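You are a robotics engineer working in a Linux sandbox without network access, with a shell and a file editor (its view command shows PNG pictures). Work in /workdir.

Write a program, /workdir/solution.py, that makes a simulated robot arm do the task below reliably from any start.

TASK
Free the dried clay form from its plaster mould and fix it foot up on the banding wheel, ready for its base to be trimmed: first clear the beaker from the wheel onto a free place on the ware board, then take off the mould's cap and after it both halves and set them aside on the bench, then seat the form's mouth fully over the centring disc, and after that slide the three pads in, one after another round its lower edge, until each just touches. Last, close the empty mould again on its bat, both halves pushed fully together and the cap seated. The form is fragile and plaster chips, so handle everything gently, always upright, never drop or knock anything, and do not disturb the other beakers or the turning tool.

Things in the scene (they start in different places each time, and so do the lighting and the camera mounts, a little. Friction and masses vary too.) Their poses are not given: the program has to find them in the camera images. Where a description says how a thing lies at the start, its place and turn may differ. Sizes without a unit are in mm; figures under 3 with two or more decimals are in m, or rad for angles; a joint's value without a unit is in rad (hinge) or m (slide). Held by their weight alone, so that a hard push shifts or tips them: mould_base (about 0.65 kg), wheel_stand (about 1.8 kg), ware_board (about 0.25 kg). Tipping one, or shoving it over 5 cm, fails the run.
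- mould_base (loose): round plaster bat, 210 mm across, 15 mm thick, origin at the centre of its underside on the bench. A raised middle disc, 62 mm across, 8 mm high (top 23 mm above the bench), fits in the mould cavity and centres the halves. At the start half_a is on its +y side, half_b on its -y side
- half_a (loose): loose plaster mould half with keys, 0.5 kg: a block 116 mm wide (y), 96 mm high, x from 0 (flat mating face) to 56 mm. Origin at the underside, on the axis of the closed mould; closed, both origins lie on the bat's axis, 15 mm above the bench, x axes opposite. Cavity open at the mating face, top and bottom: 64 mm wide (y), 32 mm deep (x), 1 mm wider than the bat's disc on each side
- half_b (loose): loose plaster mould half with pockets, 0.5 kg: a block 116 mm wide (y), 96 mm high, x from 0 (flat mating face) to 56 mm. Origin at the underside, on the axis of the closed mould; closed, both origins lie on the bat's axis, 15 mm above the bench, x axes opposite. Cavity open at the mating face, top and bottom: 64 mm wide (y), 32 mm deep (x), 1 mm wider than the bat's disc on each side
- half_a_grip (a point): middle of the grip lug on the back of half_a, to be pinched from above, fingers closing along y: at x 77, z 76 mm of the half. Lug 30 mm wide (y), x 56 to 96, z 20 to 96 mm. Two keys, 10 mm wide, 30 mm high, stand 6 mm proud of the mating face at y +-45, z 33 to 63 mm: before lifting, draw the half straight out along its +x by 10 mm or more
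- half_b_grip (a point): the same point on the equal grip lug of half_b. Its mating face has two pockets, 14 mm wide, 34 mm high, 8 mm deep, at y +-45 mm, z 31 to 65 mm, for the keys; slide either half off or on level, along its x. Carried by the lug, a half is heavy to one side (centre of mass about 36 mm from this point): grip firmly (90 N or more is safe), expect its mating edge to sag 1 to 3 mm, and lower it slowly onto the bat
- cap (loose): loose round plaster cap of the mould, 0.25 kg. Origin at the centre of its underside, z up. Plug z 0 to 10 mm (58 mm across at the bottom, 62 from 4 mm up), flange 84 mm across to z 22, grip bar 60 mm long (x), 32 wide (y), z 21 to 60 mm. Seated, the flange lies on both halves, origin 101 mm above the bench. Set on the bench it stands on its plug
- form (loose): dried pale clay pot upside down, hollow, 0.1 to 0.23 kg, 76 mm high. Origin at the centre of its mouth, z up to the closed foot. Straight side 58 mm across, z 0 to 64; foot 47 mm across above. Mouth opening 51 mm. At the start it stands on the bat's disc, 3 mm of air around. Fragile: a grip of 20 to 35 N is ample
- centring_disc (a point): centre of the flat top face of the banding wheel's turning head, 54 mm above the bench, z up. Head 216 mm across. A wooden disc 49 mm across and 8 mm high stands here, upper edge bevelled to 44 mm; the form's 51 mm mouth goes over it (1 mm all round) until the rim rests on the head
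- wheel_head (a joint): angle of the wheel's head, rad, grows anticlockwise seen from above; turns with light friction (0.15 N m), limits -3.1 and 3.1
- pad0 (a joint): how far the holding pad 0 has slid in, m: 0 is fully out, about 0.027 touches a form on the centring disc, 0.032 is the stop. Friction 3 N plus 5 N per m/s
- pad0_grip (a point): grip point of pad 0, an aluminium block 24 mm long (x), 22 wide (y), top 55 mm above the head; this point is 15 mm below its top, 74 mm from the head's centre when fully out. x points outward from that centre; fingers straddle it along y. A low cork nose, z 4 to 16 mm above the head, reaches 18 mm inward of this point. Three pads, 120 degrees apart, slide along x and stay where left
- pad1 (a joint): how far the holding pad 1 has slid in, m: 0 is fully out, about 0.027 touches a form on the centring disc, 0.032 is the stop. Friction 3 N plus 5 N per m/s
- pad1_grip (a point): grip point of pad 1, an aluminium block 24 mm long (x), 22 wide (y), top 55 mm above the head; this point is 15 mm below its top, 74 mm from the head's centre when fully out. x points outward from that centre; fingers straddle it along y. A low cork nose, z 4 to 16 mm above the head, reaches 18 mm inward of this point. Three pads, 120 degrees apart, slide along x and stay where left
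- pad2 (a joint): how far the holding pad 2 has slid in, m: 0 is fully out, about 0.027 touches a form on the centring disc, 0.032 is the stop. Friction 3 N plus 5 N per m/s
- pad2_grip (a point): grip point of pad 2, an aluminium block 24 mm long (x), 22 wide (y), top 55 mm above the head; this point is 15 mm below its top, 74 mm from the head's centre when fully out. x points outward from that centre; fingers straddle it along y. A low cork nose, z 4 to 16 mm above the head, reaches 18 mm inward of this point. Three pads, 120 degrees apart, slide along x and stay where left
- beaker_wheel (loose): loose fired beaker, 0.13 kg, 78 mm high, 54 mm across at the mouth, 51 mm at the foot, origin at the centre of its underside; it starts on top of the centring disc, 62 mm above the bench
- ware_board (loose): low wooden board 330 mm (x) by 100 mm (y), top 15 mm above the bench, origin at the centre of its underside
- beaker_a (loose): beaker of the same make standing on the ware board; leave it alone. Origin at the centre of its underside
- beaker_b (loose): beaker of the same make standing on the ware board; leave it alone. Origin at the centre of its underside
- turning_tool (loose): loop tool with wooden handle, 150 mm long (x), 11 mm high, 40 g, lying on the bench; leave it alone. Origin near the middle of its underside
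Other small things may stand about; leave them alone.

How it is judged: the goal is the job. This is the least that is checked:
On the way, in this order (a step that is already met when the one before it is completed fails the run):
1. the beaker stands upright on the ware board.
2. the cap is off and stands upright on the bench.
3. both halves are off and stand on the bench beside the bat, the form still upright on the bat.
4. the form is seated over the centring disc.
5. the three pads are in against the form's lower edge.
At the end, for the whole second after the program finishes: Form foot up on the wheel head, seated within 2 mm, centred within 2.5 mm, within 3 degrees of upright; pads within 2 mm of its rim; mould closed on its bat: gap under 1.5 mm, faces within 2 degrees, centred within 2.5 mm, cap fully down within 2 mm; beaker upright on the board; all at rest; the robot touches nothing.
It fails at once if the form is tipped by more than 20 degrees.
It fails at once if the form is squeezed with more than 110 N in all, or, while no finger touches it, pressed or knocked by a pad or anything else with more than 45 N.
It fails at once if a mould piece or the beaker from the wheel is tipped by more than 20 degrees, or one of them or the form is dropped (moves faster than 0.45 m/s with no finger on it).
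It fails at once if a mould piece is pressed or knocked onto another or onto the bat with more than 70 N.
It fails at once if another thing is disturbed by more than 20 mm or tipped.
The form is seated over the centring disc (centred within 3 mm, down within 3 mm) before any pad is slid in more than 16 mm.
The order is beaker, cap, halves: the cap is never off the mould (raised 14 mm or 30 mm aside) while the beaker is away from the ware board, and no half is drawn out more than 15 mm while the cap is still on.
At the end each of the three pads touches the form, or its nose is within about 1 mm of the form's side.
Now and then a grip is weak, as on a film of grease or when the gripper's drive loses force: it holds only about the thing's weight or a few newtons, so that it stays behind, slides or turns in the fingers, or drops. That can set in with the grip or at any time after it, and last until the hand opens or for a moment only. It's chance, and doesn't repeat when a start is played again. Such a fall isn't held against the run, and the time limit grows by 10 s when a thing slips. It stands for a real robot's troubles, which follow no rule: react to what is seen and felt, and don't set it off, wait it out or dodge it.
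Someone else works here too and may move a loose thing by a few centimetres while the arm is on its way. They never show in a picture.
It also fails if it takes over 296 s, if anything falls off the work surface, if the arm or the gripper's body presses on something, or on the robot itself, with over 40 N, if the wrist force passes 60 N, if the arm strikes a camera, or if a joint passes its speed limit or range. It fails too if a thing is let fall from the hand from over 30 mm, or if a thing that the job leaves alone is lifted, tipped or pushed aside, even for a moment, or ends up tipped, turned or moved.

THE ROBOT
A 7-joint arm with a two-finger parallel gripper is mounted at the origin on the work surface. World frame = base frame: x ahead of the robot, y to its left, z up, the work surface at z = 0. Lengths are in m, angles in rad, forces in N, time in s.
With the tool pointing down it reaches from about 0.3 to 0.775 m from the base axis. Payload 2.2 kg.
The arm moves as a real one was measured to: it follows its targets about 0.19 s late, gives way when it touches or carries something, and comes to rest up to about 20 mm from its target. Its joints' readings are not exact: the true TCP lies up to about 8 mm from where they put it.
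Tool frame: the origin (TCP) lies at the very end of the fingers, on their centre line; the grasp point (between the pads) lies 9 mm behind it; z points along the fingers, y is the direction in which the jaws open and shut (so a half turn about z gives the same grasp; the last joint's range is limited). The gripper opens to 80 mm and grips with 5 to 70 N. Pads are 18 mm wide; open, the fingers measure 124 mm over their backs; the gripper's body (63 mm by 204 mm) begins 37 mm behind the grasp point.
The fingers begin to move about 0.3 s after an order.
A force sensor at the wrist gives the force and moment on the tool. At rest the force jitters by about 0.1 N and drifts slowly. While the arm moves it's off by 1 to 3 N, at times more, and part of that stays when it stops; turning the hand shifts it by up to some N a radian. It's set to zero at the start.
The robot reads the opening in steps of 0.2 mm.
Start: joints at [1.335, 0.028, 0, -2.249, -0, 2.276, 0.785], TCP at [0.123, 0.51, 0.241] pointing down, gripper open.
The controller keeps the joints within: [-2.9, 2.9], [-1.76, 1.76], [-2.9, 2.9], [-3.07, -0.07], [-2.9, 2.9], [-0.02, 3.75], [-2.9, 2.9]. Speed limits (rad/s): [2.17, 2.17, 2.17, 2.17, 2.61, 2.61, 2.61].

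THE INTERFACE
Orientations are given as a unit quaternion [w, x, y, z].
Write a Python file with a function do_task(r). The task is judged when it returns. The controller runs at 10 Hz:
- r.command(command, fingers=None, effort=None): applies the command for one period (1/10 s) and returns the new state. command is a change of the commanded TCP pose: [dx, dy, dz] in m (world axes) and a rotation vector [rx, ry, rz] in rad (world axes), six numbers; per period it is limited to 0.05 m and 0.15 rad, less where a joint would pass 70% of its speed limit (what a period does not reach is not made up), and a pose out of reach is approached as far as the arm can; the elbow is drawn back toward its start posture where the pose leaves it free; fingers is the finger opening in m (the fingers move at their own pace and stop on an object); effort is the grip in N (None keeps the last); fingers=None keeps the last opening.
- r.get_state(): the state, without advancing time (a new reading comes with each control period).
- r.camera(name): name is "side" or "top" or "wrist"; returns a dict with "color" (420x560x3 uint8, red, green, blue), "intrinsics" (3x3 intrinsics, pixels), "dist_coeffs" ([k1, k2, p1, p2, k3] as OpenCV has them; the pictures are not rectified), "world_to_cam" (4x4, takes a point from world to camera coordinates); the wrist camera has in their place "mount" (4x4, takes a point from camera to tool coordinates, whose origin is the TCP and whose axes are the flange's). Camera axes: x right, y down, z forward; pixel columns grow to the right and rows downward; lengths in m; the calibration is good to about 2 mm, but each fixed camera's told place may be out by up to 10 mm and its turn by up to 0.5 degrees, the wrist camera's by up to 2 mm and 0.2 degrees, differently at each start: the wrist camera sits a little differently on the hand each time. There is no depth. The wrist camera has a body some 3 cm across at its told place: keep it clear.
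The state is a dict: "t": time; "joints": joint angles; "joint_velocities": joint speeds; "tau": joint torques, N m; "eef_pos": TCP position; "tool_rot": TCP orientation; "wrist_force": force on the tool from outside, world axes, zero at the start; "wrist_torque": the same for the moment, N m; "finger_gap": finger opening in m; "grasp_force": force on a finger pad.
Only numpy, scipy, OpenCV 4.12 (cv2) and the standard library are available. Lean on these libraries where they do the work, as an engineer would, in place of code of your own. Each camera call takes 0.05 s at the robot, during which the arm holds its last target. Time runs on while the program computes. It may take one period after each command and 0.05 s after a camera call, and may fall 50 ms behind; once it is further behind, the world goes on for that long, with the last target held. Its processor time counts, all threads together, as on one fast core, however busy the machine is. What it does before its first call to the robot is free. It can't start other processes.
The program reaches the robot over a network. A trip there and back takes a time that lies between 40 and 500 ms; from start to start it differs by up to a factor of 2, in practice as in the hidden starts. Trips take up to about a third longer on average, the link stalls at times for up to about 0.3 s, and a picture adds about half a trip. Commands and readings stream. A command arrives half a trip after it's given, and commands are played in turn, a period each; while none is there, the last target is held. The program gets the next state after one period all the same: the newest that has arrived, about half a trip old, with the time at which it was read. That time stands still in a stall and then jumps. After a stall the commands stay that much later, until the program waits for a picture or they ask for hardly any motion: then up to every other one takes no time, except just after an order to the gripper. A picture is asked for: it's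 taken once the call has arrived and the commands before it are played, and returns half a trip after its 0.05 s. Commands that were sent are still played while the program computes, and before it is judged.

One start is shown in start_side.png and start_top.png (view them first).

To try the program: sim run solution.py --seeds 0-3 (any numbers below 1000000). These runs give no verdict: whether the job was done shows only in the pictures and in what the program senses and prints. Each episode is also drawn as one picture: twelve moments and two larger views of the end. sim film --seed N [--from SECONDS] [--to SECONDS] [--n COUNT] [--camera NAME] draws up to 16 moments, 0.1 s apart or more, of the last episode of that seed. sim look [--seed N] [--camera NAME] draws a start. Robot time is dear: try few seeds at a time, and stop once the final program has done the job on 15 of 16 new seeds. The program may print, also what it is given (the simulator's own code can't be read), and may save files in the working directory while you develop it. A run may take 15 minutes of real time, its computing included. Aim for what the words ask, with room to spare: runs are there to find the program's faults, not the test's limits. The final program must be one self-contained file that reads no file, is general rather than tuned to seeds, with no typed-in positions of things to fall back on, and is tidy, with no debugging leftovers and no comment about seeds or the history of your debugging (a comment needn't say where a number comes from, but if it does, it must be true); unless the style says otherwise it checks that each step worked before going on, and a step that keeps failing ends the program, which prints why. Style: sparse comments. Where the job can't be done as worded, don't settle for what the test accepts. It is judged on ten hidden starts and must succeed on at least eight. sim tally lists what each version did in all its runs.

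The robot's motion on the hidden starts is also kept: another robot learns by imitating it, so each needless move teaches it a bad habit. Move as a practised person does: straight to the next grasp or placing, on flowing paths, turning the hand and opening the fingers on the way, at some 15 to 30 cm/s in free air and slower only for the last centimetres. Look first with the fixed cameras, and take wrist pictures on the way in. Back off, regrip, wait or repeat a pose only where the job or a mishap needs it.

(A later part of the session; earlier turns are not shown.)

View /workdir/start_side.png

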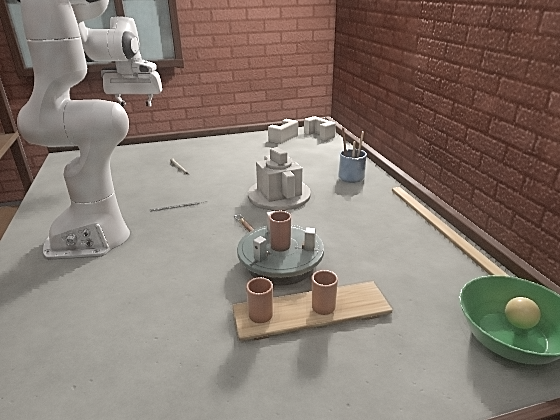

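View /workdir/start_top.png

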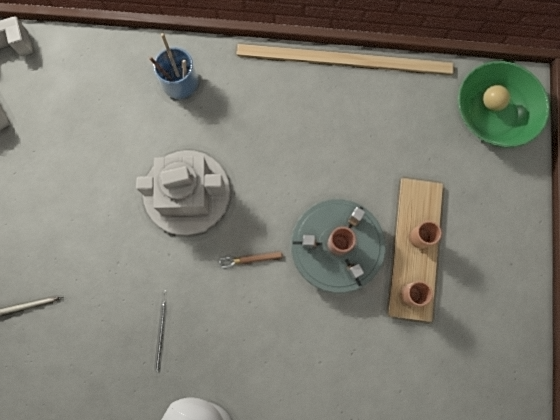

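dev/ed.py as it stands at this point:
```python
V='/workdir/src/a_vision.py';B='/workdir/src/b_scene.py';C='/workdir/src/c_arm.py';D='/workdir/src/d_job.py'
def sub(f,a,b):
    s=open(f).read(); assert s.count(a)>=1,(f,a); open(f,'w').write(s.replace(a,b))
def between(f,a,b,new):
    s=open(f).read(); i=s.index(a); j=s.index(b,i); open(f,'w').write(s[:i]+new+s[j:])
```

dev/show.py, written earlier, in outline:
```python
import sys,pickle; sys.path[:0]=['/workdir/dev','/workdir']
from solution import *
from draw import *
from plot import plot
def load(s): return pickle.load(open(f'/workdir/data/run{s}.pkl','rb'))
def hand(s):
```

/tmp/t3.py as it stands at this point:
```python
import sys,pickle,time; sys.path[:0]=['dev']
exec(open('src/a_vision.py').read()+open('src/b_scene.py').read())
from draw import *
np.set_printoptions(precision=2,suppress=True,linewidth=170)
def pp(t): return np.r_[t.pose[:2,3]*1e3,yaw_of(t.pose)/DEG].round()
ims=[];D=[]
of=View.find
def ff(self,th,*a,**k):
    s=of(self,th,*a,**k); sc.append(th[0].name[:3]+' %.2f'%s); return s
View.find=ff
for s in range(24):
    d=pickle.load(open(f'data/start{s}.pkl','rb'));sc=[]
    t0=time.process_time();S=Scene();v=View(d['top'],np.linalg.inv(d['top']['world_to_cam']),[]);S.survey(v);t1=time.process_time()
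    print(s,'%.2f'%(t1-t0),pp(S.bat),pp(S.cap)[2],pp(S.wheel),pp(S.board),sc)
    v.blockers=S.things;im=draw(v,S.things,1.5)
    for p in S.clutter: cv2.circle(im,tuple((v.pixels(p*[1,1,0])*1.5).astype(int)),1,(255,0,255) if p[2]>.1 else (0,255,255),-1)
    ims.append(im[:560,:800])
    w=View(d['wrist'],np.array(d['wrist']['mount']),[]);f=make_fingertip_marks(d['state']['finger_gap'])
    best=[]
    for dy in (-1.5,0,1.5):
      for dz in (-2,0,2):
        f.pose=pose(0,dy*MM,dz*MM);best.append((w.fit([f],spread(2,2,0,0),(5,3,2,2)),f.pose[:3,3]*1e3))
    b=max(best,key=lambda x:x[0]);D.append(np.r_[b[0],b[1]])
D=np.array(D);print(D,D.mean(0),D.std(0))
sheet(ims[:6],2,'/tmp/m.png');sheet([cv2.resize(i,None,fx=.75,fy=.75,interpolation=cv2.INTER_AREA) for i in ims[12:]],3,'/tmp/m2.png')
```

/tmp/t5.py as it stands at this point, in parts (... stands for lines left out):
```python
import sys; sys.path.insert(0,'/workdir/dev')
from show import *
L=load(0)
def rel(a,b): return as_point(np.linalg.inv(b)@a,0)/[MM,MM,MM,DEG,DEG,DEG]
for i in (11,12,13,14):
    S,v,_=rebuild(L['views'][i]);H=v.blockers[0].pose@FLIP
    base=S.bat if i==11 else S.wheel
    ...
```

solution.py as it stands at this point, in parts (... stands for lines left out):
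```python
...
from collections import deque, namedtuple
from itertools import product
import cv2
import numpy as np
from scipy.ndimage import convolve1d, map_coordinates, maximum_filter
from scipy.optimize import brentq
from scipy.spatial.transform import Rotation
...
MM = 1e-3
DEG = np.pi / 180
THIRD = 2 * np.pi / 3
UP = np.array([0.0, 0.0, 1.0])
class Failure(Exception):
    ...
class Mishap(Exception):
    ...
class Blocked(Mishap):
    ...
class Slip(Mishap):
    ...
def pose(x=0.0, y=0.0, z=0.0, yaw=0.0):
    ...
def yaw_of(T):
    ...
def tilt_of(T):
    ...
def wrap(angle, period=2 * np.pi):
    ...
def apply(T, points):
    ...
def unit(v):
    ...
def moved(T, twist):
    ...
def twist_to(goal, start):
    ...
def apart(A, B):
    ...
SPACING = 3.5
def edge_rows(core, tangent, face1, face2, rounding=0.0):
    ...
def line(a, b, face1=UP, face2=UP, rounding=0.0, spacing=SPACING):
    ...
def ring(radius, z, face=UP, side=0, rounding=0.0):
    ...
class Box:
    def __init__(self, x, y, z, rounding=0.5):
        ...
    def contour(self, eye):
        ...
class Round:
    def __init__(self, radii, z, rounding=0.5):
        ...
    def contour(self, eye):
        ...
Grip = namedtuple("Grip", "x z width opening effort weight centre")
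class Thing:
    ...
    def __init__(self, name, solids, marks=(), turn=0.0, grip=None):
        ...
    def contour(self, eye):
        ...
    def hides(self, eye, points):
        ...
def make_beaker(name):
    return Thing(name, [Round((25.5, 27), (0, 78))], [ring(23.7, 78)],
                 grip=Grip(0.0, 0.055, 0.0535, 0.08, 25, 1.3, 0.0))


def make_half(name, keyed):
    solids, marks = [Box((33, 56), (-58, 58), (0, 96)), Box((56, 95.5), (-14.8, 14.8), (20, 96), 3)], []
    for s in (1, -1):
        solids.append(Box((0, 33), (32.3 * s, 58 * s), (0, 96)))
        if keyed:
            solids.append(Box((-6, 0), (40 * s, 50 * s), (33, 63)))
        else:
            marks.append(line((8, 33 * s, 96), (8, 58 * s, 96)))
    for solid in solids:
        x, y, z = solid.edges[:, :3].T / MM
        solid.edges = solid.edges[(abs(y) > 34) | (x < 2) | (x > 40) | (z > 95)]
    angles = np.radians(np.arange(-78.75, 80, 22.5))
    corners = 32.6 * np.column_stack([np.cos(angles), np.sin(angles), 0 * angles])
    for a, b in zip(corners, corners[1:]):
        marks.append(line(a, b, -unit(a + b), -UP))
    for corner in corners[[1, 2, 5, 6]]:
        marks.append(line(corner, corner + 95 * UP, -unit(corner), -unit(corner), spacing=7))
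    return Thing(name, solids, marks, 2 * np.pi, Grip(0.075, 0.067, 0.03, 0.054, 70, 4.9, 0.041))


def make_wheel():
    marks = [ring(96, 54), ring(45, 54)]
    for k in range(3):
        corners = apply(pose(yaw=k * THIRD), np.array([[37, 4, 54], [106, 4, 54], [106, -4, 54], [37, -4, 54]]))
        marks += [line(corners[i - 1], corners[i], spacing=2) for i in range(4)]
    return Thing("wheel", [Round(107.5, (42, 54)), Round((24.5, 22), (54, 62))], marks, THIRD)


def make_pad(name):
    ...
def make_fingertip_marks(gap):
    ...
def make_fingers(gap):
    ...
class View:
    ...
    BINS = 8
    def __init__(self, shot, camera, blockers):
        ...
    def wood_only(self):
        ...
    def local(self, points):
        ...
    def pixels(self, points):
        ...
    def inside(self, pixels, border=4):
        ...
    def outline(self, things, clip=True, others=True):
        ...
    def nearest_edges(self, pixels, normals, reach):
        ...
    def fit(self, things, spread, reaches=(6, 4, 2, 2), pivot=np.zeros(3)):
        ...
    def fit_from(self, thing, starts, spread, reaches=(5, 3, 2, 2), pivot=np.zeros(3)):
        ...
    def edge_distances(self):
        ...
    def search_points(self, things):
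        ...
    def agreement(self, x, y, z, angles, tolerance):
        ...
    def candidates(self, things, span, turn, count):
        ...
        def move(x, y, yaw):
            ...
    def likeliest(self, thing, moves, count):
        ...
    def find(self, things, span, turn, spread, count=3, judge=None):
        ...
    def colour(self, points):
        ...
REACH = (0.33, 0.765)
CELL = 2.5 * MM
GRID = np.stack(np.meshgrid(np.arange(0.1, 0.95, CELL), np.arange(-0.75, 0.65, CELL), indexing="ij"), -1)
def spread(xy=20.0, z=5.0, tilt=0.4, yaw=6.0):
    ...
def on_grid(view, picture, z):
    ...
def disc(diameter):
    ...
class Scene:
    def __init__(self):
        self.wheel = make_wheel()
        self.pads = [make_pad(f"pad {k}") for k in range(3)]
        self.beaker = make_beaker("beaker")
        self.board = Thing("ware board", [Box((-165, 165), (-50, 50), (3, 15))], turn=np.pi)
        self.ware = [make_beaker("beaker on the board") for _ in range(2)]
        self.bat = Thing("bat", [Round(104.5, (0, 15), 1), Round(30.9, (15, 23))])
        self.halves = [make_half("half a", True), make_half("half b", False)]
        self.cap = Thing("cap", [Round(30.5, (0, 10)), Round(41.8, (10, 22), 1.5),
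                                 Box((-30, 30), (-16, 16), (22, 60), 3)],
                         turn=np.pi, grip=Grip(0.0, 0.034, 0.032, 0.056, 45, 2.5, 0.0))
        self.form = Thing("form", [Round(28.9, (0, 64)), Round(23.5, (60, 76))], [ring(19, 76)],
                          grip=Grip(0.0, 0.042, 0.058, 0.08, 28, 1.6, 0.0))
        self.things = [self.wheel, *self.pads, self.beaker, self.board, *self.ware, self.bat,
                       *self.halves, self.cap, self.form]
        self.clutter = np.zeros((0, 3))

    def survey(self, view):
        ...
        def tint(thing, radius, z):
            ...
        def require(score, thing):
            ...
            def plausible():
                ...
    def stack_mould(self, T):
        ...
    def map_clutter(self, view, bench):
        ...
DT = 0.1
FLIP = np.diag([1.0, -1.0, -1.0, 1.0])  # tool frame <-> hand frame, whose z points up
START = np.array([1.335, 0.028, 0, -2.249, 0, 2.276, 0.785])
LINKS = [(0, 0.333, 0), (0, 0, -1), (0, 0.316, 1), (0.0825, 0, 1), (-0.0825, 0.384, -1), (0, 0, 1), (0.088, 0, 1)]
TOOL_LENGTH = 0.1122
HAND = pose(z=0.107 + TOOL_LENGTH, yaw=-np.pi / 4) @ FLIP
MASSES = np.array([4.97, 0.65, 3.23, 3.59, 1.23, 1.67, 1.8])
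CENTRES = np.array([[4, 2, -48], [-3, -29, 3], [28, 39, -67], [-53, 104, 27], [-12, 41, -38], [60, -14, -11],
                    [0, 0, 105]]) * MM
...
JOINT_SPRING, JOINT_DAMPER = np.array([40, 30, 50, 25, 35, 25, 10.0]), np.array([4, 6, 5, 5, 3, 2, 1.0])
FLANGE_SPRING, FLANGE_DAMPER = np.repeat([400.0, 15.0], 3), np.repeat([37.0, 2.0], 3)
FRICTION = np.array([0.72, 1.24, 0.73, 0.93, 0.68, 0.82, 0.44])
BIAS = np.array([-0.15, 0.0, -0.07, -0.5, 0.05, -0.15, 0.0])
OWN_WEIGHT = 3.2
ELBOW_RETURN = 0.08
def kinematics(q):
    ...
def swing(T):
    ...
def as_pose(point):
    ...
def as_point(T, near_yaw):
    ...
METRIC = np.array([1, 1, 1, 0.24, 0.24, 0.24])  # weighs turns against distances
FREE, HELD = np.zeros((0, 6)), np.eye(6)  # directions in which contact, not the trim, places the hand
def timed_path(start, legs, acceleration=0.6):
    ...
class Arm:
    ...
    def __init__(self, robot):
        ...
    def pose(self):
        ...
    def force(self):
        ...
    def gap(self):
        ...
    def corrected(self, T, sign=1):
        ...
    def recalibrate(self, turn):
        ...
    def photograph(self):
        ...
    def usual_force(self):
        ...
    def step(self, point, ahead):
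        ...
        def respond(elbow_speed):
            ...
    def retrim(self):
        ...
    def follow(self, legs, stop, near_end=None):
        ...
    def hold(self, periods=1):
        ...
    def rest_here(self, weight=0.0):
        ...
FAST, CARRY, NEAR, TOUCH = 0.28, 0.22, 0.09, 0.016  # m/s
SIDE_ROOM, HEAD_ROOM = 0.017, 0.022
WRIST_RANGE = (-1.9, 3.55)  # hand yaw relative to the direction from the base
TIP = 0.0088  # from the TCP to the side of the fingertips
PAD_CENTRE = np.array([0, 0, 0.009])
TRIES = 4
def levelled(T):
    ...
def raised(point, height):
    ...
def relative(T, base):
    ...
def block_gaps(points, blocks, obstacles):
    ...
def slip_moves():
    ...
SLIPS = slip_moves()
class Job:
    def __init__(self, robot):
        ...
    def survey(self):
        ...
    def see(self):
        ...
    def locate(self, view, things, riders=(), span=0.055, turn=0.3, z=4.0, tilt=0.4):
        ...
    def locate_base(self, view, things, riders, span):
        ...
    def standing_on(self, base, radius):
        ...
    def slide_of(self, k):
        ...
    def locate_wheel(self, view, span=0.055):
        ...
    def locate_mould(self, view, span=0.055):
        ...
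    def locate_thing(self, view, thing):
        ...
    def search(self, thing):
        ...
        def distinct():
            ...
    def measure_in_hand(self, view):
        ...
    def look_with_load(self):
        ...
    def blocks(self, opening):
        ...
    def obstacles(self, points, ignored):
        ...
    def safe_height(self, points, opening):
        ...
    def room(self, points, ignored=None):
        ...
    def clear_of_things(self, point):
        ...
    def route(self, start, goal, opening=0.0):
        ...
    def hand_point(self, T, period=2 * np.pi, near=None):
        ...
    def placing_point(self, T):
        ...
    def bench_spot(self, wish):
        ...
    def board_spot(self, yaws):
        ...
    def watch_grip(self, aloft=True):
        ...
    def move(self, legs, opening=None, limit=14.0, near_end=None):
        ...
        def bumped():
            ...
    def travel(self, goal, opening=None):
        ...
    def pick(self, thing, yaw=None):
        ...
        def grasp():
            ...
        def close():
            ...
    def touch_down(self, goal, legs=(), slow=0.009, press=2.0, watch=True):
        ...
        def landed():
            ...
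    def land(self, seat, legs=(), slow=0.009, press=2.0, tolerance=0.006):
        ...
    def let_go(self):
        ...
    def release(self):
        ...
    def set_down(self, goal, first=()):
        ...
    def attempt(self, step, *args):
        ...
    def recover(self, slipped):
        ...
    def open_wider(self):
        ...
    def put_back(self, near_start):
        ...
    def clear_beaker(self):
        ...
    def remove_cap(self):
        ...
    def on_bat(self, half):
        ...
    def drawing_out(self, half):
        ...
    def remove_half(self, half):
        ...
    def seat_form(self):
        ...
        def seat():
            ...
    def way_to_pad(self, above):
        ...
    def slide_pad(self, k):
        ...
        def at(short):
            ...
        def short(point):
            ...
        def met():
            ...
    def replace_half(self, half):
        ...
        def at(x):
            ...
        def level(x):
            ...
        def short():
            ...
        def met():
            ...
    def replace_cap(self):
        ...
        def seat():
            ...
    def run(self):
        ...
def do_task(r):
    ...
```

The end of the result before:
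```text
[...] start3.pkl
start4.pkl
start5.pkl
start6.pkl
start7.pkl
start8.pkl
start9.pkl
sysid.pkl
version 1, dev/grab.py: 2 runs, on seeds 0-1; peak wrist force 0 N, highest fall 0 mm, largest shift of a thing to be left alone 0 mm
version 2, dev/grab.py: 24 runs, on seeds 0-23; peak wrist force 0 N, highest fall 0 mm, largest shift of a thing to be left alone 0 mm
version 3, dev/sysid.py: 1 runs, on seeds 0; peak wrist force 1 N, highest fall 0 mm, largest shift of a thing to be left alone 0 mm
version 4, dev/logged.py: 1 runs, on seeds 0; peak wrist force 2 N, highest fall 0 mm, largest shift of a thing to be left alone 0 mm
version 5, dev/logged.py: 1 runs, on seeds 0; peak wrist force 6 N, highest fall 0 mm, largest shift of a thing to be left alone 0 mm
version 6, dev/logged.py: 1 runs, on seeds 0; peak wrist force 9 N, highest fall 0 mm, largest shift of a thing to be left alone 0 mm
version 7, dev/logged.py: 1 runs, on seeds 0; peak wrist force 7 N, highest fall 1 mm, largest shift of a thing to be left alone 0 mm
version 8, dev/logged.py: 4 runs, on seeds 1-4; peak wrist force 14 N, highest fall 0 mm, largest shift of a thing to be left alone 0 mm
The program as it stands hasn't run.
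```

```bash
cd /workdir && sed -n 285,375p src/d_job.py
```

```bash
cd /workdir && cat dev/calib.py; python3 dev/show.py 3 ev 60 110
```

View /workdir/start_side.png

```text
        points = np.array([self.placing_point(pose(*spot, yaw)) for spot in spots for yaw in yaws])
        spacing = np.min([np.linalg.norm(points[:, :2] - t.pose[:2, 3], axis=1) for t in self.scene.ware], axis=0)
        room = np.minimum(self.room(points, board), 0.035)
        best = np.argmax(room + 0.3 * np.minimum(spacing, 0.1) - 0.005 * abs(points[:, 5] - self.arm.point[5])
                         - 0.02 * np.linalg.norm((points - self.arm.point)[:, :2], axis=1))
        if room[best] < 0.005:
            raise Failure("there is no free place within reach on the ware board")
        return points[best]

    # ------------------------------------------------------------ moving

    def watch_grip(self, aloft=True):
        arm, thing = self.arm, self.held
        if not thing:
            return
        if arm.gap < thing.grip.width - 0.004:
            raise Slip(f"the {thing.name} has slipped from the fingers")
        if arm.state["grasp_force"] < 0.3 * thing.grip.effort:
            raise Slip(f"the grip on the {thing.name} has gone weak")
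        if aloft and self.empty_force is not None:
            lifted = (arm.pose @ self.in_hand)[2, 3] > self.taken_from[2, 3] + 0.012
            if lifted and self.empty_force - np.mean(list(arm.forces)[-3:], axis=0)[2] < 0.6 * thing.grip.weight:
                raise Mishap(f"the {thing.name} feels too light")

    def move(self, legs, opening=None, limit=14.0, near_end=None):
        """Move in free air; the fingers go to `opening` once the hand has left its starting place."""
        arm = self.arm
        start, usual = arm.point, arm.force

        def bumped():
            self.watch_grip()
            if opening is not None and np.linalg.norm((arm.point - start)[:3]) > 0.05:
                arm.fingers = opening
            return np.linalg.norm(arm.force - usual) > limit

        if arm.follow(legs, bumped, near_end):
            arm.rest_here(arm.weight)
            raise Mishap("the hand has met something on its way")
        if opening is not None:
            arm.fingers = opening

    def travel(self, goal, opening=None):
        first, self.leaving = self.leaving, []
        start = first[-1][0] if first else self.arm.point
        self.move([*first, *self.route(start, goal, opening or 0.0)], opening)

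    def pick(self, thing, yaw=None):
        arm, grip = self.arm, thing.grip
        if self.held is thing:
            return
        if thing in self.lost:
            self.search(thing)

        def grasp():
            T = pose(*apply(thing.pose, np.array([grip.x, 0, grip.z])), yaw_of(thing.pose) if thing.turn else arm.point[5])
            return self.hand_point(T, np.pi, yaw)

        def close():
            arm.fingers, arm.effort = 0.0, grip.effort

        depth = thing.hull[:, 2].max() - grip.z
        for _ in range(2):
            self.travel(self.clear_of_things(raised(grasp(), depth + 0.04)), grip.opening)
            self.locate_thing(self.see(), thing)
            if np.linalg.norm((grasp() - arm.point)[:2]) < 0.025:
                break
        while arm.gap < grip.opening - 0.004:
            arm.hold()
        goal = grasp()
        self.move([(raised(goal, depth + 0.01), 0.15, 0.012), (goal, NEAR, 0)], limit=7.0, near_end=close)
        arm.blocked, empty_force = HELD, arm.usual_force()[2]
        for _ in range(20):
            arm.hold()
            if arm.state["grasp_force"] > 0.6 * grip.effort:
                break
        arm.rest_here()
        arm.blocked = FREE
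        if abs(arm.gap - grip.width) > 0.004 or arm.state["grasp_force"] < 0.6 * grip.effort:
            raise Mishap(f"the fingers have no firm hold on the {thing.name}")

        # The pads centre the thing and square it to themselves; only its slide and pitch between them remain.
        seen = relative(thing.pose, arm.pose)
        turn = np.pi * np.round(yaw_of(seen) / np.pi) if thing.turn else 0.0
        pitch = np.arctan2(seen[0, 2], seen[2, 2]) if tilt_of(seen) > 2 * DEG else 0.0
        self.held, self.in_hand = thing, moved(pose(seen[0, 3], 0, seen[2, 3], turn), [0, 0, 0, 0, pitch, 0])
        self.taken_from = thing.pose = arm.pose @ self.in_hand
        self.empty_force = empty_force if grip.centre else None
        arm.weight, arm.lever = grip.weight, apply(self.in_hand, np.array([grip.centre, 0, 0]))

    def touch_down(self, goal, legs=(), slow=0.009, press=2.0, watch=True):
        """Lower the load until it stands; returns how far above the goal that is."""
```

```text
import os; os.environ['OMP_NUM_THREADS']='1';os.environ['OPENBLAS_NUM_THREADS']='1'
from show import *
from multiprocessing import Pool
def half(p,keyed):
    t=make_half('h',keyed)
    t.solids[1]=Box((56,p['lx']),(-p['ly'],p['ly']),(p['lz0'],p['lz1']),p['lr'])
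    return t
def wheel(p):
    t=make_wheel();t.solids[0]=Round(p['r'],(p['z0'],54),p['ro']);t.marks[0]=ring(p['g'],54);t.marks[1]=ring(p['g2'],54);t.marks=t.marks[:2]
    for k in range(3):
        c=apply(pose(yaw=k*THIRD),np.array([[p['s0'],p['sw'],54],[p['s1'],p['sw'],54],[p['s1'],-p['sw'],54],[p['s0'],-p['sw'],54]]));t.marks+=[line(c[i-1],c[i],spacing=2) for i in range(4)]
    return t
M={
'cap':(lambda p:Thing('c',[Round(30.5,(0,10)),Round(p['r'],(p['z0'],p['z1']),p['ro']),Box((-p['bx'],p['bx']),(-p['by'],p['by']),(p['bz0'],60),p['br'])],turn=np.pi),dict(r=41.8,z0=10,z1=22,ro=1.5,bx=30,by=16,bz0=22,br=3)),
'form':(lambda p:Thing('f',[Round(p['r'],(0,p['z1']),p['ro']),Round(p['fr'],(60,p['fz']),p['fo'])],[ring(p['ir'],p['fz'])]),dict(r=28.9,z1=64,ro=.5,fr=23.5,fz=76,fo=.5,ir=19)),
'bat':(lambda p:Thing('b',[Round(p['r'],(p['z0'],15),p['ro']),Round(p['d'],(15,23),p['do'])]),dict(r=104.5,z0=0,ro=1,d=30.9,do=.5)),
'half a':(lambda p:half(p,True),dict(lx=95.5,ly=14.8,lz0=20,lz1=96,lr=3)),
'wheel':(wheel,dict(r=107.5,z0=42,ro=.5,g=96,g2=45,s0=37,s1=106,sw=4)),
'beaker':(lambda p:Thing('k',[Round((p['r0'],p['r1']),(0,78),p['ro'])],[ring(p['ir'],78)]),dict(r0=25.5,r1=27,ro=.5,ir=23.7)),
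}
def job(name):
    data=[]
    for s in range(5):
        for i,rec in enumerate(load(s)['views'][2:]):
            f=[f for f in rec['fits'] if name in f[0] and f[2]>.45]
            if f:
                S,v,_=rebuild(rec);t=[t for t in S.things if t.name==name][0];v.blockers=[b for b in v.blockers if b is not t and apart(b.pose,t.pose)<.2];data.append((v,t.pose))
    data=data[::max(1,len(data)//24)]
    make,p=M[name]
    def score(p):
        t=make(p);o=[]
        for v,T in data:
            t.pose=T;o.append(v.fit([t],spread(2,2,.3,1*bool(t.turn)),(3,2,2)))
        return np.mean(o)
    best=s0=score(p)
    for st in (1,.5,.3):
        for k in p:
            for sg in (1,-1):
                for _ in range(4):
                    q=dict(p);q[k]=round(p[k]+sg*st,2)
                    if k in('ro','fo','do','br','lr') and q[k]<(2.1 if k in('br','lr') else 0): break
                    s=score(q)
                    if s>best+.001: best,p=s,q
                    else: break
    return name,len(data),round(s0,3),round(best,3),p
if __name__=='__main__':
    for r in Pool(4).imap(job,M): print(r,flush=True)
70.0 VIEW 17 v=[ 2. -0.  2.  1.  5. -7.]
70.0   find half b 0.74 [635.9 -25.0 3.0 | -0.51 0.03 -87.5] d=[-1.0 -0.9 -0.2 | -0.51 0.03 -0.3]
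71.6 pick -> [73.9 0.0 -67.6 | 0.00 0.00 -180.0] gap 29.7
74.1 VIEW 18 v=[ 1.  1.  1.  0. -5. -2.]
74.1   fit half b 0.77 [491.1 71.8 45.4 | -0.73 -0.14 -87.5] d=[-0.0 0.8 0.1 | -0.68 -0.05 0.0]
74.1   fit_from half b 0.78 [491.1 71.8 45.5 | -0.81 -0.13 -87.5] d=[0.0 -0.0 0.1 | -0.07 0.01 -0.0]
74.1 measure_in_hand -> [74.7 -0.0 -67.5 | -0.02 0.68 -180.0] gap 29.7
74.1   find bat 0.78 [487.4 111.6 1.6 | 0.00 0.07 92.3] d=[-1.9 0.8 -0.2 | 0.00 0.07 0.0]
74.1   misread [ 0.35  0.32 -1.37]
75.7 touch_down -> 0.9 mm
75.9 VIEW 19 v=[-1. -0. -1. -1.  3.  0.]
75.9   fit half b 0.77 [489.4 95.6 17.7 | -0.00 -0.19 -87.6] d=[-0.0 -0.0 0.2 | 0.02 -0.01 0.0]
75.9   fit_from half b 0.77 [489.4 95.6 17.7 | -0.03 -0.19 -87.6] d=[-0.0 -0.0 0.0 | -0.03 0.00 -0.0]
75.9 measure_in_hand -> [74.7 0.0 -67.3 | -0.03 0.66 -180.0] gap 29.7
75.9   find bat 0.72 [488.2 111.9 1.1 | 0.00 -0.11 92.3] d=[0.8 0.2 -0.5 | 0.00 -0.11 0.0]
75.9   misread [ 0.35  0.34 -1.37]
78.5 VIEW 20 v=[-2.  0. -1. -1.  5.  2.]
78.5   fit_from half b 0.80 [488.6 112.5 17.5 | -0.22 -0.28 -87.6] d=[0.3 -0.4 -0.4 | -0.22 -0.28 0.0]
78.5   fit bat 0.74 [488.3 112.0 0.9 | 0.01 -0.13 92.3] d=[0.1 0.2 -0.2 | 0.01 -0.05 0.0]
81.2 VIEW 21 v=[  5.  -5.  -0. -13.  -5. -10.]
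81.2   find half a 0.67 [487.0 246.5 3.2 | -0.60 -0.15 92.0] d=[0.3 -1.7 -0.8 | -0.60 -0.15 -0.0]
82.8 pick -> [-75.8 0.0 -65.9 | 0.00 0.00 0.0] gap 29.7
84.9 VIEW 22 v=[ 1.  1.  1.  7. -3. 10.]
84.9   fit half a 0.67 [486.6 153.1 37.1 | 0.76 0.03 92.2] d=[-0.3 1.9 0.0 | 0.87 0.04 -0.0]
84.9   fit_from half a 0.68 [486.8 152.1 37.1 | -0.51 -0.04 92.2] d=[0.2 -0.9 0.0 | -1.26 -0.07 0.0]
84.9 measure_in_hand -> [-73.9 0.2 -65.9 | 0.00 -0.87 -0.0] gap 29.7
84.9   find bat+half b 0.71 [490.6 110.3 3.9 | 0.09 0.08 78.1] d=[2.3 -1.7 3.1 | 0.08 0.09 -14.2]
84.9   misread [ 0.33  0.34 -1.37]
87.1 touch_down -> -0.1 mm
87.4 VIEW 23 v=[-0.  1. -0.  0. -1.  2.]
87.4   fit half a 0.64 [494.3 125.4 19.0 | 0.02 -0.04 78.0] d=[-0.3 -0.2 0.2 | 0.01 0.00 -0.0]
87.4   fit_from half a 0.65 [494.3 125.5 19.0 | 0.03 -0.04 78.0] d=[-0.0 0.0 -0.0 | 0.01 -0.00 -0.0]
87.4 measure_in_hand -> [-74.2 0.5 -65.7 | 0.01 -0.88 -0.1] gap 29.7
87.4   find bat+half b 0.65 [490.0 110.9 3.4 | 0.12 0.02 78.1] d=[-0.7 0.6 -0.6 | 0.12 0.02 -0.0]
87.4   misread [ 0.3   0.34 -1.37]
90.2 VIEW 24 v=[-1. -4. -1. -2.  6. -6.]
90.2   fit_from half a 0.67 [490.0 109.4 18.9 | -0.82 -0.10 78.2] d=[0.0 0.1 -0.2 | -0.82 -0.10 -0.0]
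90.2   fit bat 0.62 [490.0 111.3 3.3 | 0.11 -0.00 78.1] d=[-0.0 0.4 -0.2 | 0.01 -0.02 -0.0]
92.5 VIEW 25 v=[ 0.  1. -5.  5. -4. -1.]
92.5   find cap 0.66 [313.6 228.2 0.9 | -0.23 0.01 82.0] d=[0.6 -0.5 1.0 | -0.23 0.01 1.7]
92.5   fit_from cap 0.66 [313.6 228.2 0.9 | -0.28 0.01 82.1] d=[0.0 -0.0 0.1 | -0.05 0.00 0.0]
94.1 pick -> [-0.8 0.0 -33.5 | 0.00 0.00 0.0] gap 31.9
96.8 VIEW 26 v=[ 0.  0. -0. -1.  3.  7.]
96.8   fit cap 0.55 [491.1 111.5 140.5 | -1.19 0.16 82.0] d=[-0.1 0.6 0.1 | -1.20 0.17 0.0]
96.8   fit_from cap 0.64 [491.6 113.3 138.2 | 5.77 -0.82 82.0] d=[0.5 1.8 -2.3 | 6.96 -0.98 -0.0]
96.8 measure_in_hand -> [-0.2 0.2 -33.4 | 0.00 1.21 0.0] gap 31.9
96.8   find bat+half a+half b 0.64 [489.2 110.1 2.0 | -0.03 0.31 78.2] d=[-0.8 -1.1 -1.2 | -0.03 0.31 0.0]
96.8   misread [ 0.29  0.28 -1.37]
96.8   fit half a 0.60 [489.5 108.4 17.9 | -0.95 0.16 78.2] d=[0.0 0.1 0.2 | 0.00 0.01 -0.0]
96.8   fit half b 0.26 [490.2 110.6 18.8 | -0.29 0.18 -101.8] d=[0.3 0.5 0.0 | -0.00 0.00 -0.0]
98.5 touch_down -> -0.4 mm
99.2 VIEW 27 v=[-0. -1. -1.  0.  2. -1.]
99.2   fit_from cap 0.51 [490.0 111.1 102.1 | -0.14 0.07 82.3] d=[-0.3 0.3 -1.8 | -0.14 0.07 0.2]
102.0 VIEW 28 v=[ 1.  1.  1. -0. -2.  4.]
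102.0   find bat+half a+half b 0.36 [488.5 103.8 1.7 | 0.13 0.19 82.7] d=[-0.8 -6.3 -0.3 | 0.13 0.18 4.5]
102.0   misread [ 0.26  0.25 -1.37]
102.0   fit bat 0.50 [488.6 104.1 1.7 | 0.10 0.15 82.7] d=[-0.1 0.3 0.0 | 0.00 0.00 -0.0]
102.0   fit half a 0.28 [489.2 102.7 17.5 | -0.82 -0.01 82.6] d=[0.3 0.8 -0.1 | -0.00 -0.00 -0.1]
102.0   fit half b 0.72 [489.4 104.1 18.4 | -0.16 0.06 -97.3] d=[0.1 -0.1 -0.1 | 0.01 0.00 0.0]
102.0   fit cap 0.40 [489.7 105.4 102.4 | -0.42 -0.43 82.5] d=[0.7 0.9 0.7 | -0.40 -0.40 -4.3]
104.7 VIEW 29 v=[-3. -0.  6. -5. -4.  5.]
104.7   find wheel 0.46 [542.4 -234.0 1.9 | -0.15 0.03 39.1] d=[-2.4 -0.8 -1.6 | -0.15 0.03 0.0]
104.7   misread [ 0.29  0.25 -1.37]
104.7   fit form 0.72 [542.4 -233.7 55.8 | -0.69 0.30 39.1] d=[-0.0 0.1 -0.1 | -0.56 0.28 0.0]
```

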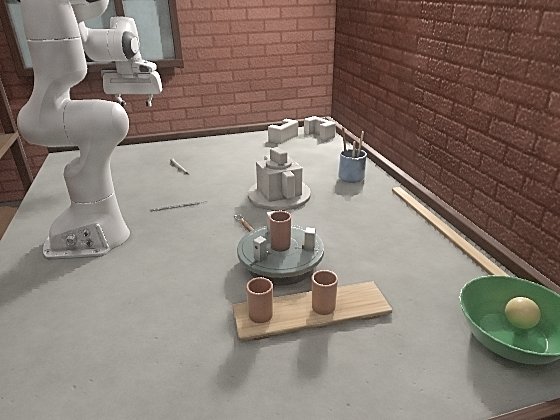

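```bash
cd /workdir && cat src/a_vision.py src/b_scene.py src/c_arm.py src/d_job.py > solution.py; python3 dev/show.py 3 v 18 19 20 22 23 24 26 27 28
```

View /tmp/m.png

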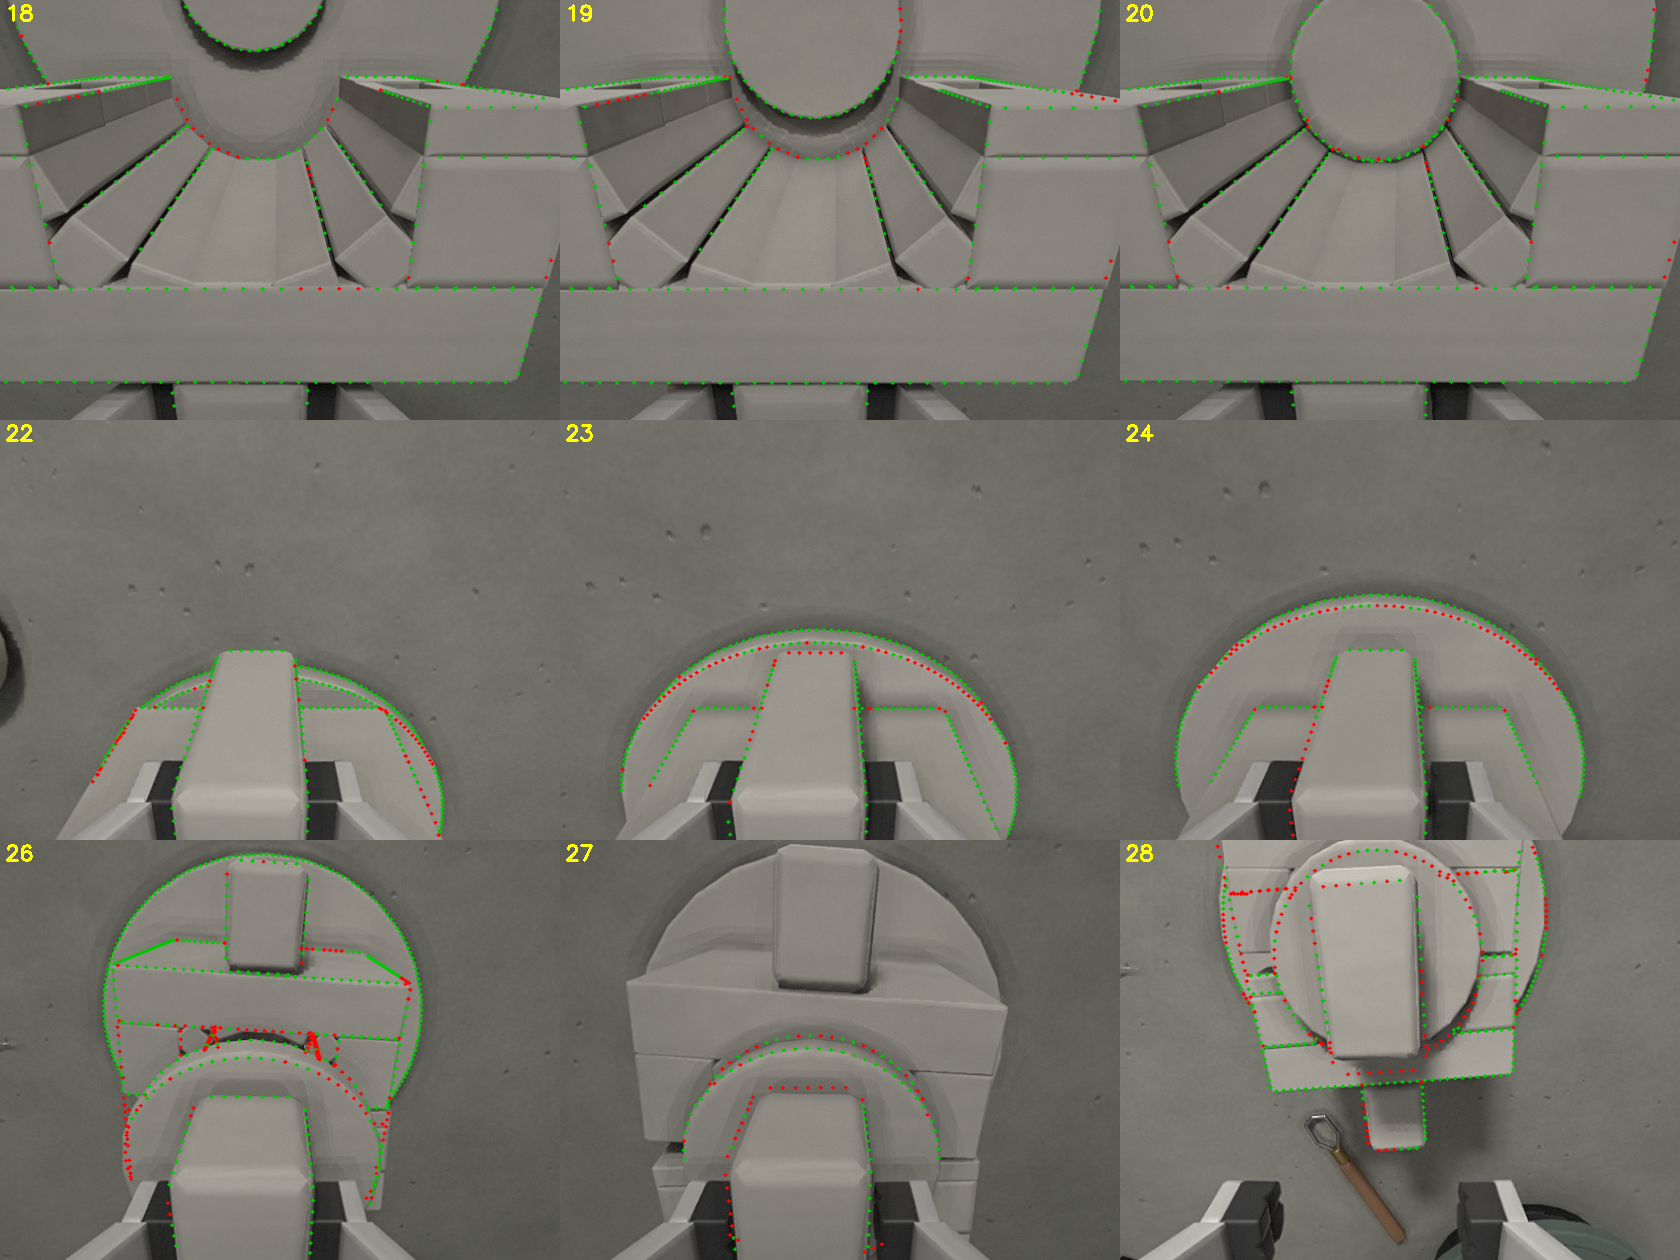

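```bash
cd /workdir && python3 - <<'E'
import sys; sys.path.insert(0,'dev')
from ed import *
sub(V,'Round((25.5, 27), (0, 78))], [ring(23.7, 78)]','Round((25.5, 27.3), (0, 78), 1)], [ring(23.7, 78)]')
sub(V,'Box((56, 95.5), (-14.8, 14.8), (20, 96), 3)','Box((56, 95.5), (-14.6, 14.6), (20, 95.3), 2.5)')
sub(V,'marks = [ring(96, 54), ring(45, 54)]','marks = [ring(97, 54), ring(44.2, 54)]')
sub(V,'[[37, 4, 54], [106, 4, 54], [106, -4, 54], [37, -4, 54]]','[[36.5, 4, 54], [105.5, 4, 54], [105.5, -4, 54], [36.5, -4, 54]]')
sub(V,'Round(107.5, (42, 54))','Round(108, (42, 54), 1.5)')
sub(B,'[Round(104.5, (0, 15), 1), Round(30.9, (15, 23))]','[Round(104.7, (4, 15), 1), Round(30.9, (15, 23), 1.5)]')
sub(B,'''Round(41.8, (10, 22), 1.5),
                                 Box((-30, 30), (-16, 16), (22, 60), 3)]''','''Round(42, (11, 22), 2.5),
                                 Box((-29.5, 29.5), (-15.7, 15.7), (22, 60), 3)]''')
sub(B,'[Round(28.9, (0, 64)), Round(23.5, (60, 76))]','[Round(28.9, (0, 64.3), 0.8), Round(23.5, (60, 76), 1.5)]')
E
cat src/a_vision.py src/b_scene.py src/c_arm.py src/d_job.py > solution.py
cat > /tmp/t5.py <<'E'
import os; os.environ['OMP_NUM_THREADS']='1'
import sys; sys.path.insert(0,'/workdir/dev')
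from show import *
for name in ('cap','form','bat','half a','half b','wheel','beaker'):
    rows=[]
    for s in range(5):
        for i,rec in enumerate(load(s)['views']):
            if i<2: continue
            f=[f for f in rec['fits'] if name in f[0] and f[2]>.4]
            if f:
                S,v,_=rebuild(rec);t=[t for t in S.things if t.name==name][0];T=t.pose
                sc=v.fit([t],spread(2,3,.3,1*bool(t.turn)),(3,2,2)); rows.append((f[-1][2],sc,*twist_to(t.pose,T)[:3]*1e3,rec['held']==name))
    r=np.array(rows)
    for h in (0,1):
        q=r[r[:,5]==h]
        if len(q): print(name,'held' if h else 'free',len(q),q[:,:5].mean(0),q[:,2:5].std(0))
E
python3 /tmp/t5.py; python3 /tmp/t3.py 2>&1 | tail -26; for s in 0 1 2 3 4; do python3 dev/show.py $s ev | grep -E "find .*d=\[ ?-?[0-9]{2}|find .*d=\[[-0-9.]+ -?[0-9]{2}|PRINT"; echo; done
```

```bash
cd /workdir && python3 dev/show.py 3 ev 0 30; cat dev/fake.py
```

```text
cap free 25 [ 0.63  0.73 -0.05 -0.1   0.19] [0.18 0.49 0.61]
cap held 6 [ 0.64  0.71 -0.01  0.4  -0.05] [0.11 0.25 0.8 ]
form free 15 [0.72 0.73 0.04 0.   0.21] [0.07 0.11 0.26]
form held 10 [0.8  0.8  0.1  0.03 0.05] [0.02 0.03 0.07]
bat free 61 [ 0.66  0.77 -0.    0.07 -0.77] [0.22 0.3  0.62]
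half a free 35 [ 0.64  0.68 -0.01 -0.1  -0.09] [0.19 0.18 0.44]
half a held 14 [ 0.71  0.77 -0.15  0.18  0.5 ] [0.23 0.28 0.67]
half b free 51 [ 0.66  0.5  -0.04  0.    0.09] [0.19 0.27 0.4 ]
half b held 10 [ 0.76  0.76  0.09 -0.   -0.05] [0.07 0.03 0.06]
wheel free 22 [ 0.48  0.71 -0.01 -0.16  0.05] [0.49 0.42 0.75]
beaker free 10 [ 0.71  0.73 -0.1  -0.34 -0.39] [0.18 0.27 0.33]
beaker held 5 [ 0.74  0.76 -0.1  -0.05 -0.32] [0.07 0.06 0.2 ]
22 0.94 [547.  77.  94.] 117.0 [ 573. -246.   19.] [ 429. -465.    1.] ['hea 0.54', 'whe 0.54', 'bat 0.56', 'bat 0.33', 'bat 0.27', 'bat 0.25', 'war 0.53', 'bea 0.55', 'bea 0.48']
23 0.84 [613. 110.  79.] 86.0 [ 535. -260.  -58.] [ 467. -459.   -3.] ['hea 0.63', 'whe 0.55', 'bat 0.55', 'bat 0.22', 'bat 0.25', 'war 0.68', 'bea 0.58', 'bea 0.46']
[[ 0.88 -1.19  1.39 -0.08]
 [ 0.82 -0.91 -0.53  0.19]
 [ 0.91 -1.72  0.85  0.85]
 [ 0.9   0.03  0.78 -0.02]
 [ 0.86 -0.04  0.76  2.24]
 [ 0.87  1.14  1.15  1.76]
 [ 0.82 -0.22  1.3  -0.58]
 [ 0.89 -0.21  0.1   0.34]
 [ 0.87 -0.61 -0.2   0.31]
 [ 0.9  -0.24  1.5   0.23]
 [ 0.88 -1.5  -0.54  1.52]
 [ 0.88 -1.86  1.14  1.21]
 [ 0.79  0.58  0.69 -0.46]
 [ 0.89 -0.23  1.64 -0.1 ]
 [ 0.89 -1.06  1.24  0.29]
 [ 0.86  0.25 -1.01 -0.43]
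 [ 0.89 -1.14  0.39 -0.38]
 [ 0.85  1.14  0.14 -0.38]
 [ 0.89 -1.12  0.95 -0.71]
 [ 0.87 -0.74 -0.43  0.63]
 [ 0.89  0.03  0.8  -0.11]
 [ 0.87  0.43  0.64  0.41]
 [ 0.82 -0.99  0.74  1.12]
 [ 0.88 -0.45  0.72 -0.81]] [ 0.87 -0.44  0.59  0.29] [0.03 0.8  0.7  0.79]
0.0   find head+beaker 0.62 [484.3 -278.0 -0.0 | 0.00 0.00 0.0] d=[-63.2 -278.0 -0.0 | 0.00 0.00 0.0]
0.0   find bat+half a+half b 0.38 [539.7 50.4 -0.0 | -0.00 -0.00 71.1] d=[12.2 0.4 -0.0 | -0.00 -0.00 -18.9]
0.0   find beaker 0.60 [570.8 -465.9 15.0 | -0.00 0.00 -2.7] d=[67.7 -8.9 -0.0 | 0.00 0.00 0.0]
0.0   find beaker 0.50 [388.1 -452.0 15.0 | -0.00 -0.00 -2.7] d=[-115.0 5.0 0.0 | 0.00 -0.00 0.0]
28.7 PRINT the half a does not come to stand where it should; trying again
29.5 PRINT the half a does not come to stand where it should; trying again

0.0   find head+beaker 0.57 [503.0 -266.0 -0.0 | 0.00 0.00 0.0] d=[-44.5 -266.0 -0.0 | 0.00 0.00 0.0]
0.0   find beaker 0.49 [525.9 -459.6 15.0 | 0.00 0.00 4.4] d=[75.8 7.8 -0.0 | 0.00 0.00 0.0]
0.0   find beaker 0.46 [321.8 -476.3 15.0 | 0.00 0.00 4.4] d=[-128.3 -8.9 -0.0 | 0.00 -0.00 0.0]
5.6   find wheel 0.46 [507.2 -287.4 0.5 | -0.37 -0.00 -49.0] d=[5.6 -20.6 0.5 | -0.37 -0.00 1.3]

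0.0   find head+beaker 0.65 [585.3 -209.6 -0.0 | 0.00 0.00 0.0] d=[37.8 -209.6 -0.0 | 0.00 0.00 -0.0]
0.0   find beaker 0.55 [365.5 -457.6 15.0 | -0.00 -0.00 -0.4] d=[-113.5 -1.0 -0.0 | 0.00 -0.00 0.0]
0.0   find beaker 0.50 [595.6 -461.7 15.0 | -0.00 -0.00 -0.4] d=[116.5 -5.1 -0.0 | 0.00 0.00 0.0]

0.0   find head+beaker 0.68 [545.2 -233.9 0.0 | 0.00 -0.00 0.0] d=[-2.3 -233.9 0.0 | 0.00 -0.00 0.0]
0.0   find beaker 0.55 [580.1 -412.4 15.0 | -0.00 0.00 1.8] d=[106.0 3.1 0.0 | 0.00 0.00 -0.0]
0.0   find beaker 0.55 [355.4 -417.5 15.0 | -0.00 -0.00 1.8] d=[-118.8 -2.0 -0.0 | -0.00 -0.00 -0.0]
18.1 PRINT the grip on the cap has gone weak; trying again

0.0   find head+beaker 0.62 [572.3 -226.8 -0.0 | 0.00 0.00 0.0] d=[24.8 -226.8 -0.0 | 0.00 0.00 -0.0]
0.0   find beaker 0.56 [565.3 -438.4 15.0 | -0.00 -0.00 4.2] d=[87.2 6.7 -0.0 | 0.00 -0.00 -0.0]
0.0   find beaker 0.50 [361.7 -451.9 15.0 | -0.00 0.00 4.2] d=[-116.4 -6.8 -0.0 | -0.00 0.00 -0.0]
```

```text
0.0 VIEW 0 v=[-0. -0. -1. -2.  0. -0.]
0.0   find head+beaker 0.68 [545.2 -233.9 0.0 | 0.00 -0.00 0.0] d=[-2.3 -233.9 0.0 | 0.00 -0.00 0.0]
0.0   find wheel+pad 0+pad 1+pad 2 0.56 [545.1 -234.3 0.0 | -0.00 -0.00 38.9] d=[-0.1 -0.3 0.0 | -0.00 -0.00 38.9]
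0.0   find bat+half a+half b 0.58 [486.5 107.8 -0.0 | -0.00 0.00 92.4] d=[-1.0 -2.2 -0.0 | -0.00 0.00 2.4]
0.0   find bat+half a+half b 0.25 [512.8 118.1 -0.0 | 0.00 -0.00 82.4] d=[-9.7 -1.9 -0.0 | 0.00 -0.00 -7.6]
0.0   fit_from cap 0.67 [486.7 109.2 101.0 | -0.00 0.00 82.3] d=[0.2 1.4 0.0 | -0.00 0.00 -10.1]
0.0   find ware b 0.72 [474.1 -415.6 0.0 | -0.00 -0.00 1.8] d=[1.6 1.9 0.0 | -0.00 -0.00 0.1]
0.0   find beaker 0.55 [580.1 -412.4 15.0 | -0.00 0.00 1.8] d=[106.0 3.1 0.0 | 0.00 0.00 -0.0]
0.0   find beaker 0.55 [355.4 -417.5 15.0 | -0.00 -0.00 1.8] d=[-118.8 -2.0 -0.0 | -0.00 -0.00 -0.0]
0.0 VIEW 1 v=[-0. -0. -1. -2.  0. -0.]
5.5 VIEW 2 v=[2. 4. 1. 1. 4. 8.]
5.5   find wheel 0.45 [544.0 -235.0 3.6 | -0.03 0.16 40.1] d=[-1.2 -0.7 3.6 | -0.03 0.16 1.3]
5.5   misread [ 0.06 -0.09 -1.28]
5.5   find beaker 0.75 [542.0 -234.1 62.8 | -0.19 0.02 0.0] d=[-2.5 0.5 -2.8 | -0.19 0.02 0.0]
7.1 pick -> [0.3 0.0 -54.3 | 0.00 0.00 0.0] gap 53.4
9.6 VIEW 3 v=[ 5.  1.  1.  1. -5.  1.]
9.6   fit beaker 0.75 [468.7 -415.5 105.1 | -0.33 0.13 55.2] d=[1.0 1.8 2.1 | -0.24 0.18 -0.0]
9.6   fit_from beaker 0.78 [468.9 -415.3 105.8 | -0.51 0.27 55.2] d=[0.1 0.2 0.7 | -0.18 0.14 -0.0]
9.6 measure_in_hand -> [2.4 0.2 -52.3 | 0.01 0.30 0.0] gap 53.4
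9.6   find ware b 0.65 [473.9 -413.0 6.5 | -0.02 -0.01 1.6] d=[0.9 3.3 2.9 | -0.02 -0.01 -0.2]
9.6   find beaker 0.70 [579.9 -408.3 15.6 | -0.02 -0.01 1.6] d=[0.0 1.9 -5.9 | 0.00 0.00 -0.0]
9.6   find beaker 0.56 [353.0 -412.2 21.4 | -0.02 -0.01 1.6] d=[-2.1 2.4 -0.1 | 0.00 -0.00 0.0]
11.7 touch_down -> -3.4 mm
12.4 VIEW 4 v=[-1. -0. -0.  0.  0.  2.]
12.4   fit_from beaker 0.72 [470.5 -413.2 18.6 | 0.08 0.02 55.2] d=[0.8 0.5 0.5 | 0.08 0.02 0.0]
15.8 VIEW 5 v=[ 5. -2. -1.  2. -1. -6.]
15.8   find bat+half a+half b 0.54 [490.4 108.4 2.1 | -0.24 -0.28 92.5] d=[5.0 1.3 -1.5 | -0.24 -0.28 0.2]
15.8   misread [ 0.18 -0.   -1.37]
15.8   find cap 0.54 [489.4 110.0 101.8 | -0.12 -0.07 79.8] d=[-0.5 -0.3 -1.2 | -0.12 -0.07 -2.6]
15.8   fit_from cap 0.55 [489.4 110.0 101.6 | -0.14 -0.08 79.7] d=[-0.0 -0.1 -0.2 | -0.03 -0.01 -0.1]
17.6 pick -> [0.1 0.0 -33.8 | 0.00 0.00 0.0] gap 31.9
18.1 PRINT the grip on the cap has gone weak; trying again
18.3 VIEW 6 v=[0. 1. 3. 1. 0. 0.]
18.3   fit cap 0.37 [489.4 110.9 113.8 | 0.19 -0.29 79.8] d=[-0.1 0.3 0.0 | 0.28 -0.05 0.0]
18.3   fit_from cap 0.58 [489.4 111.3 102.3 | 3.46 -0.87 79.8] d=[0.1 0.4 -11.5 | 3.27 -0.58 0.0]
18.3 measure_in_hand -> [0.8 0.2 -45.3 | 0.01 -3.61 0.0] gap 32.0
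20.0 touch_down -> 17.4 mm
20.9 touch_down -> 17.2 mm
23.0 VIEW 7 v=[ 1. -0.  1. -1.  4. -0.]
23.0   find bat+half a+half b 0.53 [489.8 108.9 2.7 | -0.11 -0.09 92.4] d=[-0.2 0.2 0.6 | -0.11 -0.09 -0.0]
23.0   misread [ 0.22  0.01 -1.37]
23.0   find cap 0.60 [489.9 110.5 101.7 | -0.16 -0.32 80.1] d=[0.9 0.2 -0.5 | -0.16 -0.32 0.3]
23.0   fit_from cap 0.61 [489.9 110.4 101.6 | -0.20 -0.39 80.2] d=[0.0 -0.0 -0.1 | -0.04 -0.07 0.1]
24.7 pick -> [-0.1 0.0 -32.3 | 0.00 0.00 0.0] gap 31.7
28.1 touch_down -> -2.9 mm
28.7 VIEW 8 v=[ 2.  0.  1.  2. -3. -4.]
28.7   fit_from cap 0.55 [313.0 228.6 -0.1 | -0.28 0.24 80.4] d=[0.0 0.9 0.1 | -0.28 0.24 0.0]
import numpy as np, kin
from scipy.spatial.transform import Rotation as Ro
class Fake:
    def __init__(s,seed,delay=2.85):
        g=np.random.default_rng(seed)
        s.f=np.array([0.75,1.28,0.77,0.96,0.71,0.85,0.46])*(1+.06*g.standard_normal(7)); s.b=np.array([-0.15,0,-0.07,-0.5,0.05,-0.15,0])+.12*g.standard_normal(7)*s.f
        s.q=kin.Q0.copy();s.qd=kin.Q0.copy();s.v=np.zeros(7);s.X=kin.fk(s.q)[0];s.t=0;s.hist=[s.snap()]*100;s.lag=int(delay*20);s.true=[]
    def snap(s):
        T=kin.fk(s.q)[0]
        return dict(t=s.t,joints=s.q.copy(),eef_pos=T[:3,3],tool_rot=Ro.from_matrix(T[:3,:3]).as_quat(scalar_first=True),wrist_force=np.zeros(3),finger_gap=.08)
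    def get_state(s): return s.hist[-1-s.lag]
    def command(s,c,fingers=None,effort=None):
        s.X[:3,3]+=c[:3]; s.X[:3,:3]=Ro.from_rotvec(c[3:]).as_matrix()@s.X[:3,:3]
        a=s.qd.copy()
        for it in range(3):
            T,J=kin.fk(a);Ji=np.linalg.pinv(J);a=a+Ji@kin.perr(s.X,T)+(-.08*(np.eye(7)-Ji@J)[:,2]*a[2] if it==0 else 0)
        T,J=kin.fk(s.q);K,D=kin.gains(T,J);M=kin.inertia(s.q);h=.005;A=M/h+D
        for i in range(20):
            qd=s.qd+(a-s.qd)*(i+1)/20
            rhs=K@(qd-s.q)-s.b-J[2]*3.2+M@s.v/h;v=s.v
            for it in range(12):
                for j in range(7):
                    r=rhs[j]-A[j]@v+A[j,j]*v[j]; v[j]=np.sign(r)*max(abs(r)-s.f[j],0)/A[j,j]
            s.q=s.q+v*h;s.t+=h
            s.hist.append(s.snap() if (19-i-s.lag)%20==0 or i==19 else None)
        s.qd=a;s.true.append(s.hist[-1]);return s.get_state()
```

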